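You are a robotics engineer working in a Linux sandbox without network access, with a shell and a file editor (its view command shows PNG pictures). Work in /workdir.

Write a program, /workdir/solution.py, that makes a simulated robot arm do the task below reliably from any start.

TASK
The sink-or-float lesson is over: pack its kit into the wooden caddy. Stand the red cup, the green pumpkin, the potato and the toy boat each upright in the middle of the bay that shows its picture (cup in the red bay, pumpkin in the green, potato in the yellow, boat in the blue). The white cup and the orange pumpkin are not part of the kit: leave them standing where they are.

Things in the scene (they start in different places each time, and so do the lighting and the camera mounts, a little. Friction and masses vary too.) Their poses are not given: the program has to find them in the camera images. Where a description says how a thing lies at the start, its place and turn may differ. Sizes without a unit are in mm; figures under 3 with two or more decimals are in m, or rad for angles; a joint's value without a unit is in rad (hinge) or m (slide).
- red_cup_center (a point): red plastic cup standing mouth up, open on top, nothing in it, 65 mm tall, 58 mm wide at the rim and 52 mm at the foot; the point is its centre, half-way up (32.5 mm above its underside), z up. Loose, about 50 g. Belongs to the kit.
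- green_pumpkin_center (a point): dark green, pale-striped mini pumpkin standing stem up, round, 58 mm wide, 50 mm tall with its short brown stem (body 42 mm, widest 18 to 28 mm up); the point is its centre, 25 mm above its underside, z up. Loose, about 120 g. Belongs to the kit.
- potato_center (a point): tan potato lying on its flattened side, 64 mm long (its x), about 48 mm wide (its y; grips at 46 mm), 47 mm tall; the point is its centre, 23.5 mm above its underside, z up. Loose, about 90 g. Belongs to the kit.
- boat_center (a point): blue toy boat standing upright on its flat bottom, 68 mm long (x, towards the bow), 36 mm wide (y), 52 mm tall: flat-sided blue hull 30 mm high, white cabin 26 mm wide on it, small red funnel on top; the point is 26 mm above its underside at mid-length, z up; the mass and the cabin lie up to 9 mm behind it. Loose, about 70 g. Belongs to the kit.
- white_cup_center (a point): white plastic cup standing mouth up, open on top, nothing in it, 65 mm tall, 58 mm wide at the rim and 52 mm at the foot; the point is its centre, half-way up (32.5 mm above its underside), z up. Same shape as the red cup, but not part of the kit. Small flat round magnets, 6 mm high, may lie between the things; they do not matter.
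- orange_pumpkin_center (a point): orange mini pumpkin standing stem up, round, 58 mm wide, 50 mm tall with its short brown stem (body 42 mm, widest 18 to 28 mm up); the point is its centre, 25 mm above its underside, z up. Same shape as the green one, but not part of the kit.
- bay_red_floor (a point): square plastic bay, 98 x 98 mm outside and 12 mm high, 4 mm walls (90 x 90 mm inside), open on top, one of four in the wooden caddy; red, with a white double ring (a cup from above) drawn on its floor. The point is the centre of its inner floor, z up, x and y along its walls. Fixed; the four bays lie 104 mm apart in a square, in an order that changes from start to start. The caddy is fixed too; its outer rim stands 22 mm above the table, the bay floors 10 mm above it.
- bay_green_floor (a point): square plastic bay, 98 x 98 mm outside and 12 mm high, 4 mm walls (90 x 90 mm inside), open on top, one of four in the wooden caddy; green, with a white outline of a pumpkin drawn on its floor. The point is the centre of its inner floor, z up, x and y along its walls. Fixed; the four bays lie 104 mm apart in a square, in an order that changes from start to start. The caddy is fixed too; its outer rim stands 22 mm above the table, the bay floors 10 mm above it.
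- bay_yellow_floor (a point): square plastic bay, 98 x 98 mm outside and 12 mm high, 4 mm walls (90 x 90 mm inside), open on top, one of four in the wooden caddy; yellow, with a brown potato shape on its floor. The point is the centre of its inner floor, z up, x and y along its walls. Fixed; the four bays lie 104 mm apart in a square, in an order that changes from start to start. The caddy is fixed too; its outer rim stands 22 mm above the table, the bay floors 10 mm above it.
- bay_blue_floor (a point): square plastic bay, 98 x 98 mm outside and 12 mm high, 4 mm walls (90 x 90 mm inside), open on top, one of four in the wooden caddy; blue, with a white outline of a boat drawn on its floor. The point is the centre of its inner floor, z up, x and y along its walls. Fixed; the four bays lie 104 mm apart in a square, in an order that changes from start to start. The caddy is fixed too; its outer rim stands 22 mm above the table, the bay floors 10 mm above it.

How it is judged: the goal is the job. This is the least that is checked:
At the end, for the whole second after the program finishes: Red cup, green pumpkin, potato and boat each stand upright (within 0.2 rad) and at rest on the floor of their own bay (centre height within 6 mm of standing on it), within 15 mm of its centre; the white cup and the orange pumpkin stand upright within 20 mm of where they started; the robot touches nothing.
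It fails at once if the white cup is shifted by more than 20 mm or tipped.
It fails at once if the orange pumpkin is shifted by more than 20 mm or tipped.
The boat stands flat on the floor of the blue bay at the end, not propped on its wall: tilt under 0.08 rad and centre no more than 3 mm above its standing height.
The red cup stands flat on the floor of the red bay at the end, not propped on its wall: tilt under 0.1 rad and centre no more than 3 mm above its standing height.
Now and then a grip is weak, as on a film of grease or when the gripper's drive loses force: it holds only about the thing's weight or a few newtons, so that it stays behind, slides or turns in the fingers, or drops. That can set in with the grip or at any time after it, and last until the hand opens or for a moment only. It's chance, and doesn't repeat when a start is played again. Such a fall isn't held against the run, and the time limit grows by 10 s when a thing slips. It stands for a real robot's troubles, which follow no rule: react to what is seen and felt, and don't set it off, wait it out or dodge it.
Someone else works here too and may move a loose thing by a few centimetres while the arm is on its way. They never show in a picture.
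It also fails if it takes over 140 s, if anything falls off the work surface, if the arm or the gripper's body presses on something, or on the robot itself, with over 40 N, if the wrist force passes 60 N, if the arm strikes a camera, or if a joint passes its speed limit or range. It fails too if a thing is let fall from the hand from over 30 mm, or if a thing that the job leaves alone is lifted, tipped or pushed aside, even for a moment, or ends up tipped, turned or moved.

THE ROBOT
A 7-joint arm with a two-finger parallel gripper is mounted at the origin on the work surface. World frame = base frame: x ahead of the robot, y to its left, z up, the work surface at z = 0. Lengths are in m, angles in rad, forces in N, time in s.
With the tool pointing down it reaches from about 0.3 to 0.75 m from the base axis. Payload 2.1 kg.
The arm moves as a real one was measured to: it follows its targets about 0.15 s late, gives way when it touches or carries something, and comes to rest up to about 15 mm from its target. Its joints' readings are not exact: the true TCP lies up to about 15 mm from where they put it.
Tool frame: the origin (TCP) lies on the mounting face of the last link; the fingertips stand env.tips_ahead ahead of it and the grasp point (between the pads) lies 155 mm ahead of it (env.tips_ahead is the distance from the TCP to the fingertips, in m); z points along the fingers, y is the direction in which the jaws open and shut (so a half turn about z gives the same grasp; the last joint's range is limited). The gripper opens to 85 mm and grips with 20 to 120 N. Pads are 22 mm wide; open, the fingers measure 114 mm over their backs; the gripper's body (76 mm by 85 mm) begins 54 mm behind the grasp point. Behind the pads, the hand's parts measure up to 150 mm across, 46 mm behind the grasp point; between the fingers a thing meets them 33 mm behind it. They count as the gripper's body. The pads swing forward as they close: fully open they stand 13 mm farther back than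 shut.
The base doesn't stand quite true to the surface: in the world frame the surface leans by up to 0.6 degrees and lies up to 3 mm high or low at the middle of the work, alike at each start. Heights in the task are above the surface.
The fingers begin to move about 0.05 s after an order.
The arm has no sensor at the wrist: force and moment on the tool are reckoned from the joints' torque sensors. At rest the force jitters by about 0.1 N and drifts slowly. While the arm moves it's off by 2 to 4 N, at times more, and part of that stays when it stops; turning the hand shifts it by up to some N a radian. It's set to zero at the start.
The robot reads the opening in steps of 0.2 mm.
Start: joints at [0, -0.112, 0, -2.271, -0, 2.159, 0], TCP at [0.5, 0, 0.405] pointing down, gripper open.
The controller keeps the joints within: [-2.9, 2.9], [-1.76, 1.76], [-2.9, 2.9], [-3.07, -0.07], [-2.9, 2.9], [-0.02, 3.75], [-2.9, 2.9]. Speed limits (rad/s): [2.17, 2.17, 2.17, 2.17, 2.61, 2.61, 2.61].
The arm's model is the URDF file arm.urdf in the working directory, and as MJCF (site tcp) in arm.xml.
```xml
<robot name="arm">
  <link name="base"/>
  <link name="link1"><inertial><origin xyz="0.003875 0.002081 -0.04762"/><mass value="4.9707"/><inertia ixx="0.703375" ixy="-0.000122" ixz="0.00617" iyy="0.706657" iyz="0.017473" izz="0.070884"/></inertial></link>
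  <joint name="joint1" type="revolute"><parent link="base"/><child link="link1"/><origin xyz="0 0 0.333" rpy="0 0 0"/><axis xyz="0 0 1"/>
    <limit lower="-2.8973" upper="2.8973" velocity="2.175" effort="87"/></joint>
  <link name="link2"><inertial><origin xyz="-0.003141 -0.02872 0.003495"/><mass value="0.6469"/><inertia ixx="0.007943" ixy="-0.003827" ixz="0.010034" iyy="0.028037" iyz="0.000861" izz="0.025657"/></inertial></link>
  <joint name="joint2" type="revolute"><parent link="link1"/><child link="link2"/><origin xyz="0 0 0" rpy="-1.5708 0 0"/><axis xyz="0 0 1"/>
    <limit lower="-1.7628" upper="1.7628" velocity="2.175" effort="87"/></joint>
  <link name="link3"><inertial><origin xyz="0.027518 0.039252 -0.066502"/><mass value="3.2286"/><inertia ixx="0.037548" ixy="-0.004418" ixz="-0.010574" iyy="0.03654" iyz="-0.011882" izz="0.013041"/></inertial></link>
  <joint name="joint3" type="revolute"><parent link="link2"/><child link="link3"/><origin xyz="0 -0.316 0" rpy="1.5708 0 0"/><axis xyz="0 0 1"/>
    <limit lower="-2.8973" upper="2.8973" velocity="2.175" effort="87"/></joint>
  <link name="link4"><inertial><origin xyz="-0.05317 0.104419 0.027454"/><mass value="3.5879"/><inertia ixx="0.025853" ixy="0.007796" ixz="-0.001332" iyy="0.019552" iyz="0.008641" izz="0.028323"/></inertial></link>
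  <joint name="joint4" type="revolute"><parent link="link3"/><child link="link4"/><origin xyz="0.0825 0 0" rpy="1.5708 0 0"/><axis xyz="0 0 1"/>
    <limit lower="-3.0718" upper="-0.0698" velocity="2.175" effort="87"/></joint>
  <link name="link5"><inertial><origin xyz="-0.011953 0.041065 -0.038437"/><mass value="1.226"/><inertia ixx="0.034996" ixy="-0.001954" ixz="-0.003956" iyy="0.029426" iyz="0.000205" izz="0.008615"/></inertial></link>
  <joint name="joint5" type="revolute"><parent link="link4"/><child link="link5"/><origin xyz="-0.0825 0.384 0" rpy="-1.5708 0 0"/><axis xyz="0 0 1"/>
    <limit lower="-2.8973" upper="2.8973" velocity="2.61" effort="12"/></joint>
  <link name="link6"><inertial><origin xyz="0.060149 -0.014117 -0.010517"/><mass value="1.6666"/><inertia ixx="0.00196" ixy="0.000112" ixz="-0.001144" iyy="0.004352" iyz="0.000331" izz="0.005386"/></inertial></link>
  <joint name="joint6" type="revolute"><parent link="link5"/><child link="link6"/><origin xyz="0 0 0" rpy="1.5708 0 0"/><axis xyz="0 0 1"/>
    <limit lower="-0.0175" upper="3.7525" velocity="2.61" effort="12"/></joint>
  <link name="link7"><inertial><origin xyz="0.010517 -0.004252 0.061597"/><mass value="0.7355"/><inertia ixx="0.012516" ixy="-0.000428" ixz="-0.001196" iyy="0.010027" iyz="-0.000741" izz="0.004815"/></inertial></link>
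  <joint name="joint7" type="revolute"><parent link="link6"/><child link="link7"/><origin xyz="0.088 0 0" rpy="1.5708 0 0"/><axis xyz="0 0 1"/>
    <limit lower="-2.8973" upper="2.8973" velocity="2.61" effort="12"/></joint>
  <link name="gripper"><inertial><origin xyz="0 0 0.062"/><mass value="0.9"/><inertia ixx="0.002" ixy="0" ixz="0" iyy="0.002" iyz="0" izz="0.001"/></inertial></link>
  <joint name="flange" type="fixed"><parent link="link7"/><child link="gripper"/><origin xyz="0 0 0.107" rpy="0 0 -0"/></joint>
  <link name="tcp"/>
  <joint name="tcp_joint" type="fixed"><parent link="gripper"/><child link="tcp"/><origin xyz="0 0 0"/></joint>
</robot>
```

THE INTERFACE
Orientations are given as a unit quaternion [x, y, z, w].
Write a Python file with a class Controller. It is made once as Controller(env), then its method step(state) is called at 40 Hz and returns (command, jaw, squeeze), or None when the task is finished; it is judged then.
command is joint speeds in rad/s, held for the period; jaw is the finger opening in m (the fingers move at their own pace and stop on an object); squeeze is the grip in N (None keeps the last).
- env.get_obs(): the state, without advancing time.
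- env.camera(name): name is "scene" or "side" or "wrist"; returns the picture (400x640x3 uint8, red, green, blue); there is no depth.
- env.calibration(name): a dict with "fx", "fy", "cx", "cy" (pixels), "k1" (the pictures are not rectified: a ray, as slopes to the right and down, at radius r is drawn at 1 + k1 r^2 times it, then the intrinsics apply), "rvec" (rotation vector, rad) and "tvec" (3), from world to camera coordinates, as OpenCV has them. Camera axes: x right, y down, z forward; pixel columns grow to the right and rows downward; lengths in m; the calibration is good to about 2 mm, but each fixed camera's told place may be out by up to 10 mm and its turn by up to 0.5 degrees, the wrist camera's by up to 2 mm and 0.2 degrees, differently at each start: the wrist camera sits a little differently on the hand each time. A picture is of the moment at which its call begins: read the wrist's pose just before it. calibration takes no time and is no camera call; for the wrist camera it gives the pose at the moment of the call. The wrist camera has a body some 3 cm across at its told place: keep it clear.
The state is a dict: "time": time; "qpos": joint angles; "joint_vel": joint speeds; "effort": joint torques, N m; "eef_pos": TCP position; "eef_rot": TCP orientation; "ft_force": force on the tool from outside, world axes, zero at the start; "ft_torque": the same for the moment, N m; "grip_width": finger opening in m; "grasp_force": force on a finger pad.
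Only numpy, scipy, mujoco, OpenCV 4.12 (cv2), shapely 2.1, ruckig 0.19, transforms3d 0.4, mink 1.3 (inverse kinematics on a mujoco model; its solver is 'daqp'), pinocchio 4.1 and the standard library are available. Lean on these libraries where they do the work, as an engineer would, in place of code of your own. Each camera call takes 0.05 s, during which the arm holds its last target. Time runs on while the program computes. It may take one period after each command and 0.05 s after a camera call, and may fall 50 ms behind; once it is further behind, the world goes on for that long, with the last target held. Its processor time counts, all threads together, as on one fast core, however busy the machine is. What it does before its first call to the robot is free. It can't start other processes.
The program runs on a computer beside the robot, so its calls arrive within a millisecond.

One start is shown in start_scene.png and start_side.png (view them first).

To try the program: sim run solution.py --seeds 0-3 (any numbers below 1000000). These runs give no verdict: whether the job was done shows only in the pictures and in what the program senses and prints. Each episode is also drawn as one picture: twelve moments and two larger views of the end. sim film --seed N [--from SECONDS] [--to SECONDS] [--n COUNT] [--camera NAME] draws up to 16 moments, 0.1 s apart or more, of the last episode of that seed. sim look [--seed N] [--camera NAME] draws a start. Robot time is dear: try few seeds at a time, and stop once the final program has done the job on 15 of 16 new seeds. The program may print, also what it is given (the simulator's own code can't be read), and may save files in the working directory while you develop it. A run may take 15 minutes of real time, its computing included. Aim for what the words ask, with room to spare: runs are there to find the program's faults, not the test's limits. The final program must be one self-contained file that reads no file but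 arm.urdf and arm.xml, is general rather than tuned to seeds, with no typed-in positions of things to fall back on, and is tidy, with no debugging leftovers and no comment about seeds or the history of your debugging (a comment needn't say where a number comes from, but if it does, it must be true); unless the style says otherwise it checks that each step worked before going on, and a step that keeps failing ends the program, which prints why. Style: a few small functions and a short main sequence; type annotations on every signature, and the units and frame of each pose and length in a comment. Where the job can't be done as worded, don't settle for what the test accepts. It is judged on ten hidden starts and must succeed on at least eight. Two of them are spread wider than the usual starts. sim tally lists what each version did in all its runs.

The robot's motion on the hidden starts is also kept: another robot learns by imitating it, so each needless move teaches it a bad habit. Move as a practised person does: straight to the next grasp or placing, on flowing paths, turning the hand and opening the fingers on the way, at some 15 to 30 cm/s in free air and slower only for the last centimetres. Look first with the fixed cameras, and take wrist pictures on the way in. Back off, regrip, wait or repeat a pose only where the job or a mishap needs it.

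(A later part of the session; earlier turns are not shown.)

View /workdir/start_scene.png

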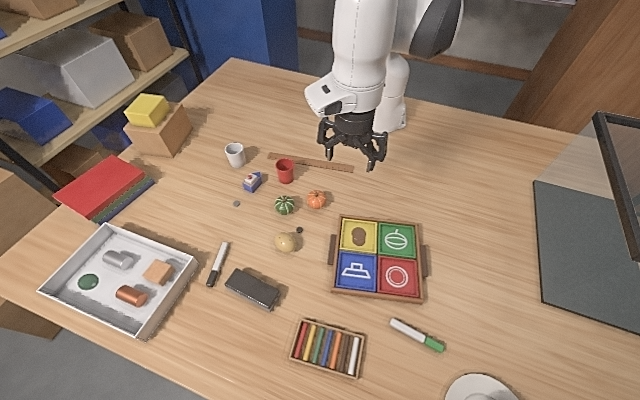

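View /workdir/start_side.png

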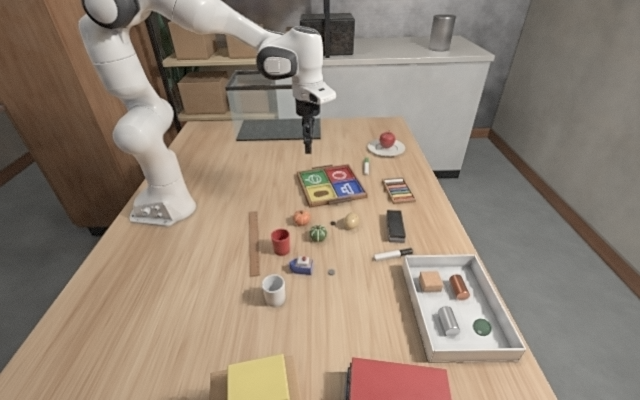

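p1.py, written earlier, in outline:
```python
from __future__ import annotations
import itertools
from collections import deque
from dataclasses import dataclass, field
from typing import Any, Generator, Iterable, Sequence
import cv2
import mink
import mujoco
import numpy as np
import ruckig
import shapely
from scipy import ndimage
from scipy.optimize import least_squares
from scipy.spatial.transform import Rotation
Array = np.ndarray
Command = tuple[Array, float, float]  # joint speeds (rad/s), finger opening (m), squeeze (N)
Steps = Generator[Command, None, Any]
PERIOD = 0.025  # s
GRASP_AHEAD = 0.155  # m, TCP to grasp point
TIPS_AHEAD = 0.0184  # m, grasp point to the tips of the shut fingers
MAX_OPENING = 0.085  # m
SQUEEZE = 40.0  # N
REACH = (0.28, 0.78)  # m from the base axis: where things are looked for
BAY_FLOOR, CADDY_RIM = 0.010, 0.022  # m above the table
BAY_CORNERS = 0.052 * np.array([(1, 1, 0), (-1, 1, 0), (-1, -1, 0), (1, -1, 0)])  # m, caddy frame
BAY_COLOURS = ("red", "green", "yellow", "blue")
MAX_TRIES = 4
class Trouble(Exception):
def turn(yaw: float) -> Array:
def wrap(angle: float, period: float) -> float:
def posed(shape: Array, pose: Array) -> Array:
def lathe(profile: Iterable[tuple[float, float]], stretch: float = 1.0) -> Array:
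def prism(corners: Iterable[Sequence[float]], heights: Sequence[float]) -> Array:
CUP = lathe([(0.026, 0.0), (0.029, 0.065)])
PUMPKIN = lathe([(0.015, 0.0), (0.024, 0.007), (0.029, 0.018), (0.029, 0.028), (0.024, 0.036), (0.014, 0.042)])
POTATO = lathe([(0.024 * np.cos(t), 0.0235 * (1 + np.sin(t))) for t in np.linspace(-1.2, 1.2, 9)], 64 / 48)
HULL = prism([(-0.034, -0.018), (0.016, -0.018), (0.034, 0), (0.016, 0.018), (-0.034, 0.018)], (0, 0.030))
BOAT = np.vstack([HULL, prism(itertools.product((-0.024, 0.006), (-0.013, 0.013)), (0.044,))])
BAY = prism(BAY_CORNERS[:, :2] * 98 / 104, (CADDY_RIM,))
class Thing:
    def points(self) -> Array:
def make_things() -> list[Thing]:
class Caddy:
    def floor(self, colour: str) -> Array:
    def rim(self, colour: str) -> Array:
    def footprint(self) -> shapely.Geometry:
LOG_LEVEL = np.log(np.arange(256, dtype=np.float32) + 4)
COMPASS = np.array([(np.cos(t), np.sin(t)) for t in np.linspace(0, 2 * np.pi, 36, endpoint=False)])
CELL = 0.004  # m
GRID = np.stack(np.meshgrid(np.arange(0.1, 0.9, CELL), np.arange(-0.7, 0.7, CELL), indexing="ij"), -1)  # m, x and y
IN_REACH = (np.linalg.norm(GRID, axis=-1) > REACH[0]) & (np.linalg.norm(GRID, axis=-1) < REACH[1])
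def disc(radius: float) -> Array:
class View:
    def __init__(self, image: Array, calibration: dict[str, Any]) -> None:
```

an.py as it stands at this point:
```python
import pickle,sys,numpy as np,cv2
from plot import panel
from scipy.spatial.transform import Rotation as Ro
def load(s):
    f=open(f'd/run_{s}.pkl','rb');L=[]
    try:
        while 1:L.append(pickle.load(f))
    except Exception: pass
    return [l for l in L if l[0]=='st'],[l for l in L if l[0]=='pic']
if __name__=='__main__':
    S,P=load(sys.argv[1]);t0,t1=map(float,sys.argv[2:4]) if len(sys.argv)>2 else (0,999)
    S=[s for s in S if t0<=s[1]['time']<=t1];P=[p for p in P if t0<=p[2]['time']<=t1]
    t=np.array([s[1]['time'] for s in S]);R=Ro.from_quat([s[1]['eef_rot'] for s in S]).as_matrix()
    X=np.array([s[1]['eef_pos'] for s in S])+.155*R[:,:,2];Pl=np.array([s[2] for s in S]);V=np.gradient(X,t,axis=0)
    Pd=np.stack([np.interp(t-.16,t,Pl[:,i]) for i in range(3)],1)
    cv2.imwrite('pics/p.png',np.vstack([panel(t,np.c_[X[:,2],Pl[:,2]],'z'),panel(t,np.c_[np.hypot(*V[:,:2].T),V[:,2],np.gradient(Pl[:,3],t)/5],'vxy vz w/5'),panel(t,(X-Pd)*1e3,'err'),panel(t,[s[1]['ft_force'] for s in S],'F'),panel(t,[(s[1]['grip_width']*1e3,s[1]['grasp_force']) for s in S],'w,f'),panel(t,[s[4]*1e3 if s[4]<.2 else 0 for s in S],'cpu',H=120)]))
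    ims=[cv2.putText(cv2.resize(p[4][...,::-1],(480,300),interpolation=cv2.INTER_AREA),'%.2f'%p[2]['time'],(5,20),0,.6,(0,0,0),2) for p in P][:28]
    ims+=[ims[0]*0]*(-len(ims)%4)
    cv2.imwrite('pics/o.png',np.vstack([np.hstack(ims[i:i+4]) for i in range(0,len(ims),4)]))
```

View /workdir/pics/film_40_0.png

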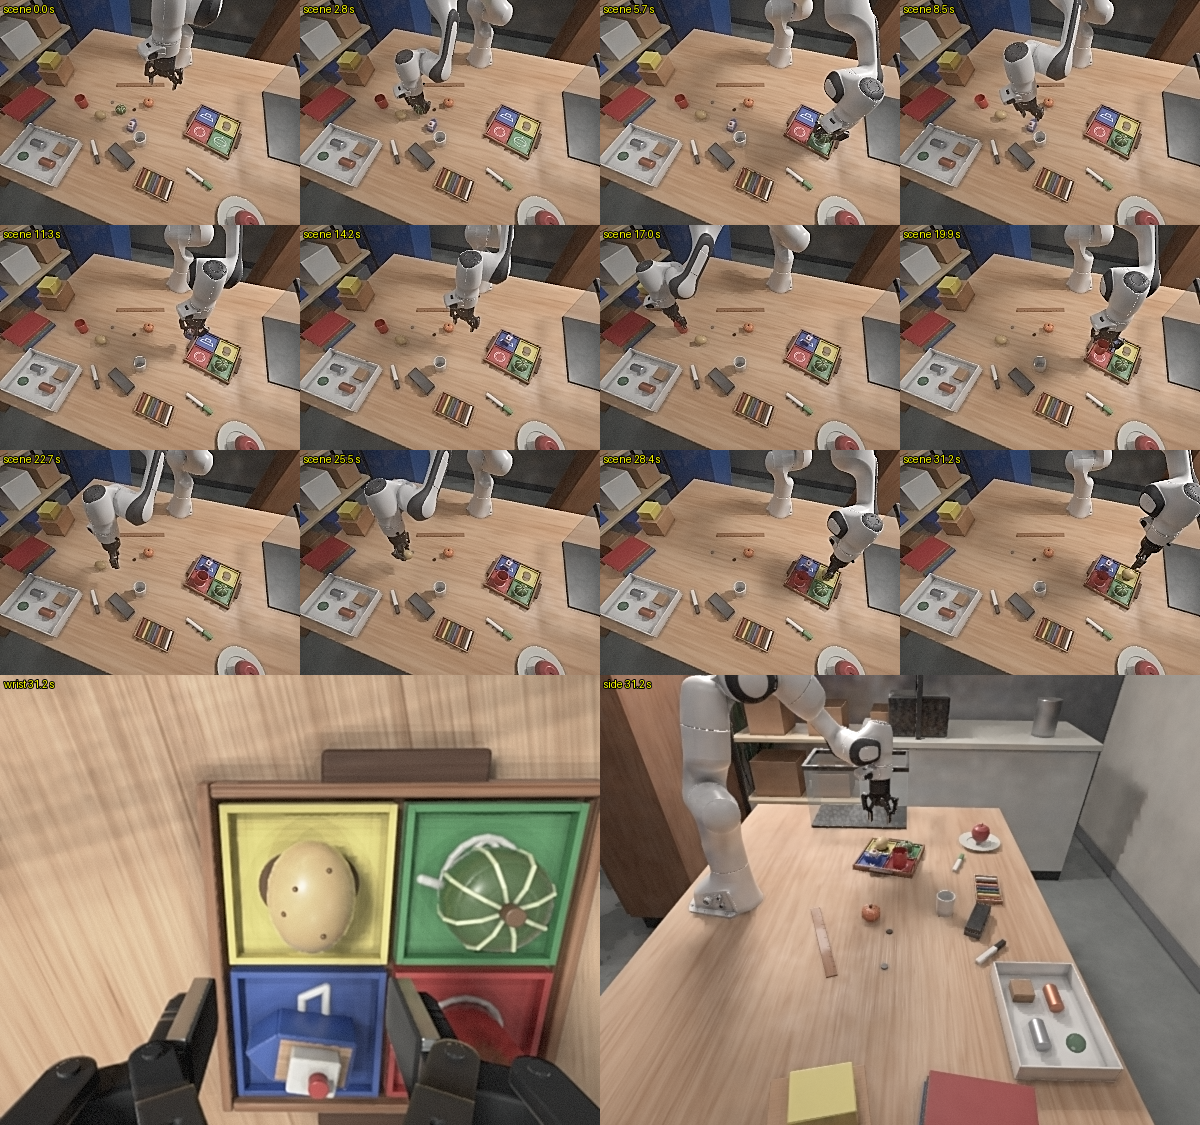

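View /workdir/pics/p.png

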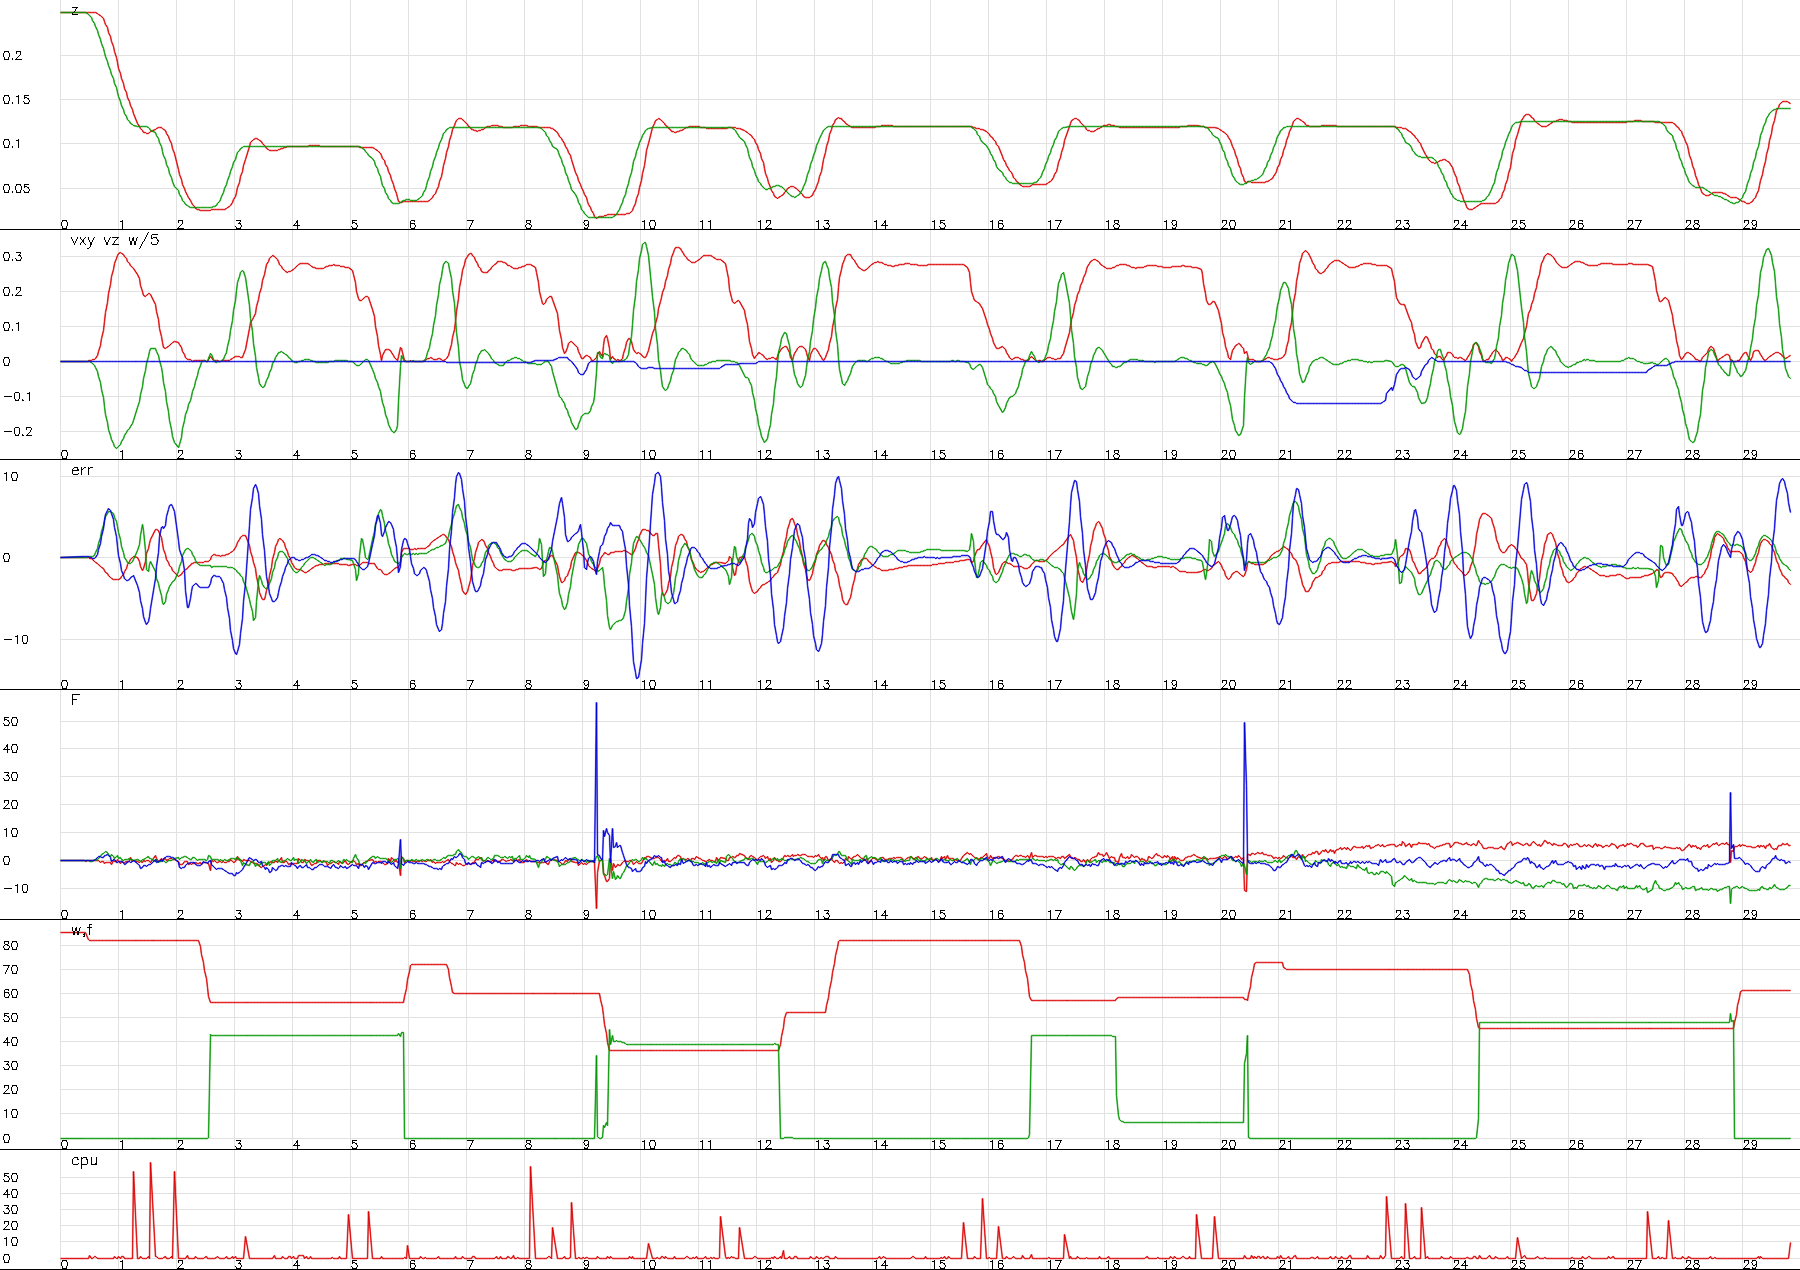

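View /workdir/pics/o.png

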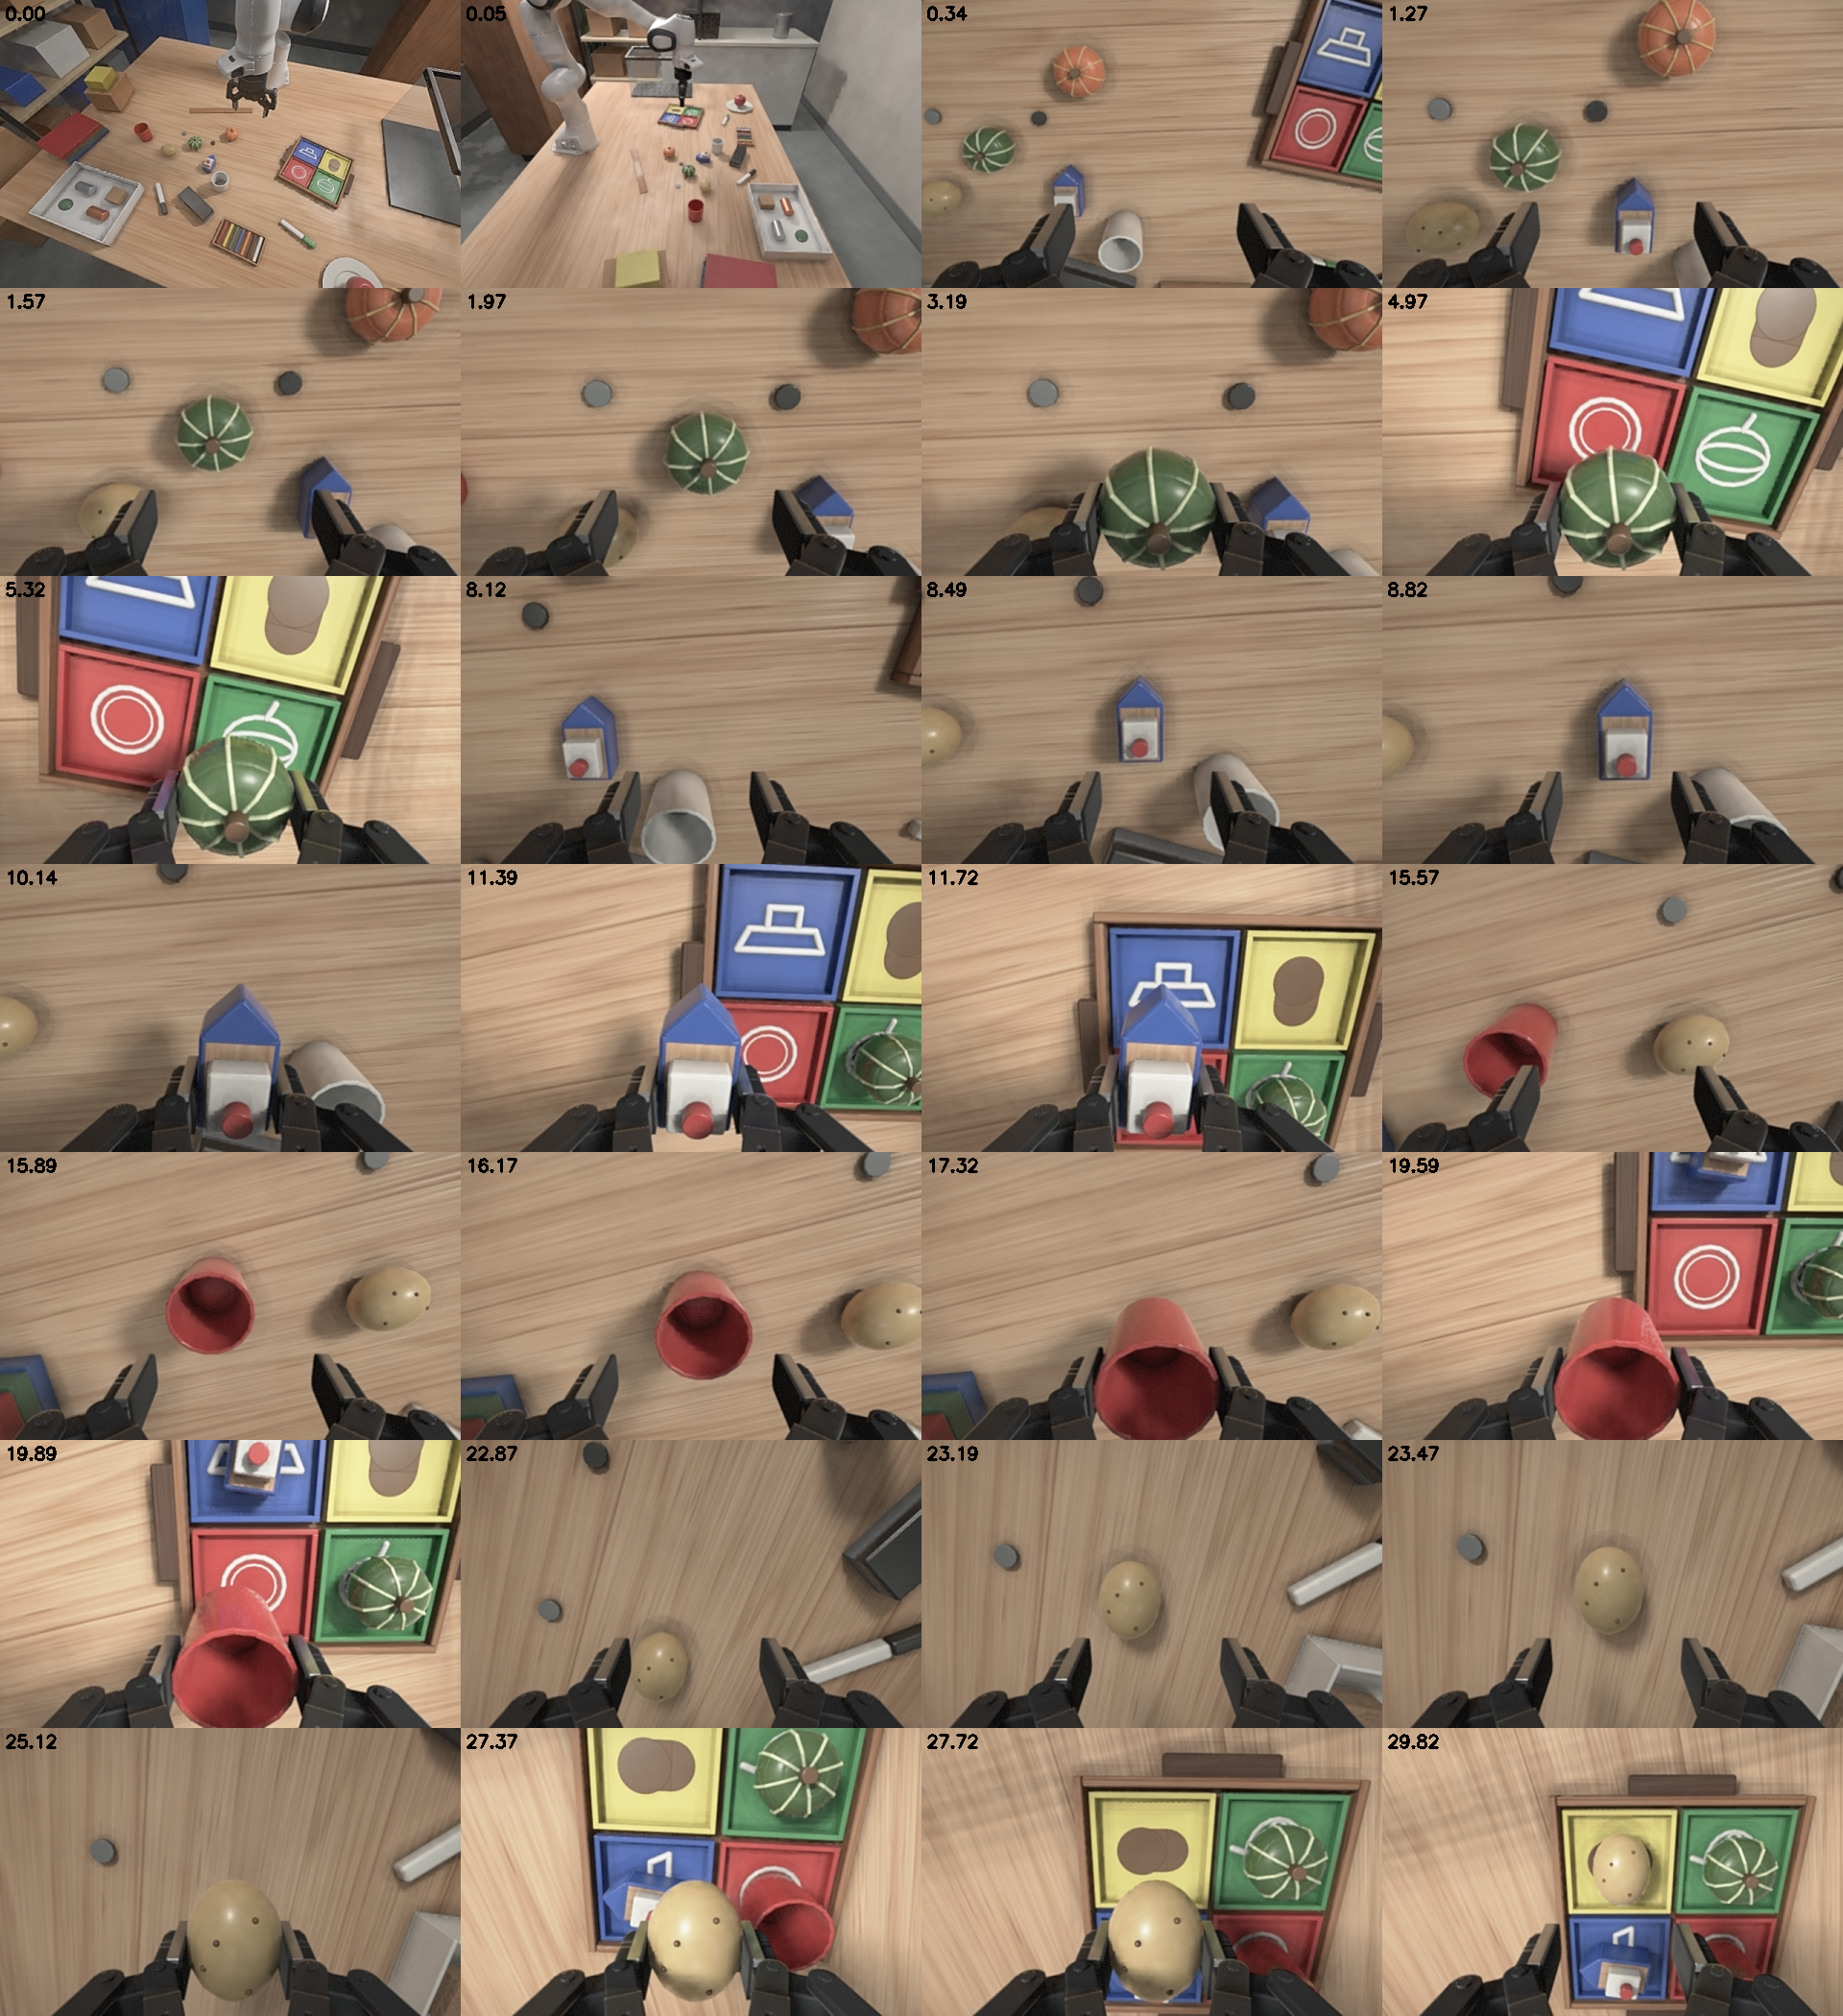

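```bash
cd /workdir; cat > t2.py <<'E'
from p1 import *
from an import load
def draw(im,v,P,c=(0,255,0),k=1):
    cv2.polylines(im,[cv2.convexHull((((v.project(P)+.5)*k-.5)*16).astype('i4'))],True,c,1,cv2.LINE_AA,4)
ims=[]
for s,ts,z in((0,(8.12,8.49,8.82,10.14),0.001),(1,(21.02,21.34,21.69),0.001)):
    S,P=load(s)
    for p in P:
        if min(abs(p[2]['time']-t) for t in ts)<.02:
            v=View(p[4],p[3]);v.hand=hand_parts(p[2]);T=make_things()[4];T.pose=[q for n,q,_ in p[5] if n=='boat'][0].copy()
            if T.pose[2]<.02:T.pose[2]=z
            ok=refine_thing(v,T,[],1e-4);print(ok,T.pose,T.dbg[2] if hasattr(T,'dbg') else None)
            im=p[4][...,::-1].copy();im[v.mask('blue')>0]=(255,120,0)
            im=cv2.resize(im,None,fx=3,fy=3,interpolation=0);draw(im,v,posed(HULL,T.pose),k=3);draw(im,v,posed(HULL[1::2],T.pose),k=3)
            c=v.project(T.points()).mean(0)*3;ims.append(cv2.getRectSubPix(im,(480,660),tuple(c)))
ims.append(ims[0]*0);cv2.imwrite('pics/o.png',np.vstack([np.hstack(ims[:4]),np.hstack(ims[4:8])]))
E
python t2.py
```

View /workdir/pics/o.png

```text
True [ 6.03571646e-01 -1.20875733e-01  9.91559086e-04  3.12470880e+00] 0.8260869565217391
True [ 5.98216287e-01 -1.20832124e-01  9.66999037e-04  3.14300880e+00] 0.8055555555555556
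False [ 6.03272670e-01 -1.21338513e-01  1.00000000e-03  3.12811888e+00] 0.5833333333333334
False [ 0.60622942 -0.11753479  0.0661839  -3.18715728] None
True [ 3.61252890e-01 -4.00238901e-01  9.85304315e-04  2.49644126e+00] 0.75
True [ 3.58099088e-01 -3.99686099e-01  9.83849333e-04  2.47703575e+00] 0.8888888888888888
True [ 3.57628113e-01 -3.98407300e-01  9.74700834e-04  2.48019552e+00] 0.8148148148148148
```

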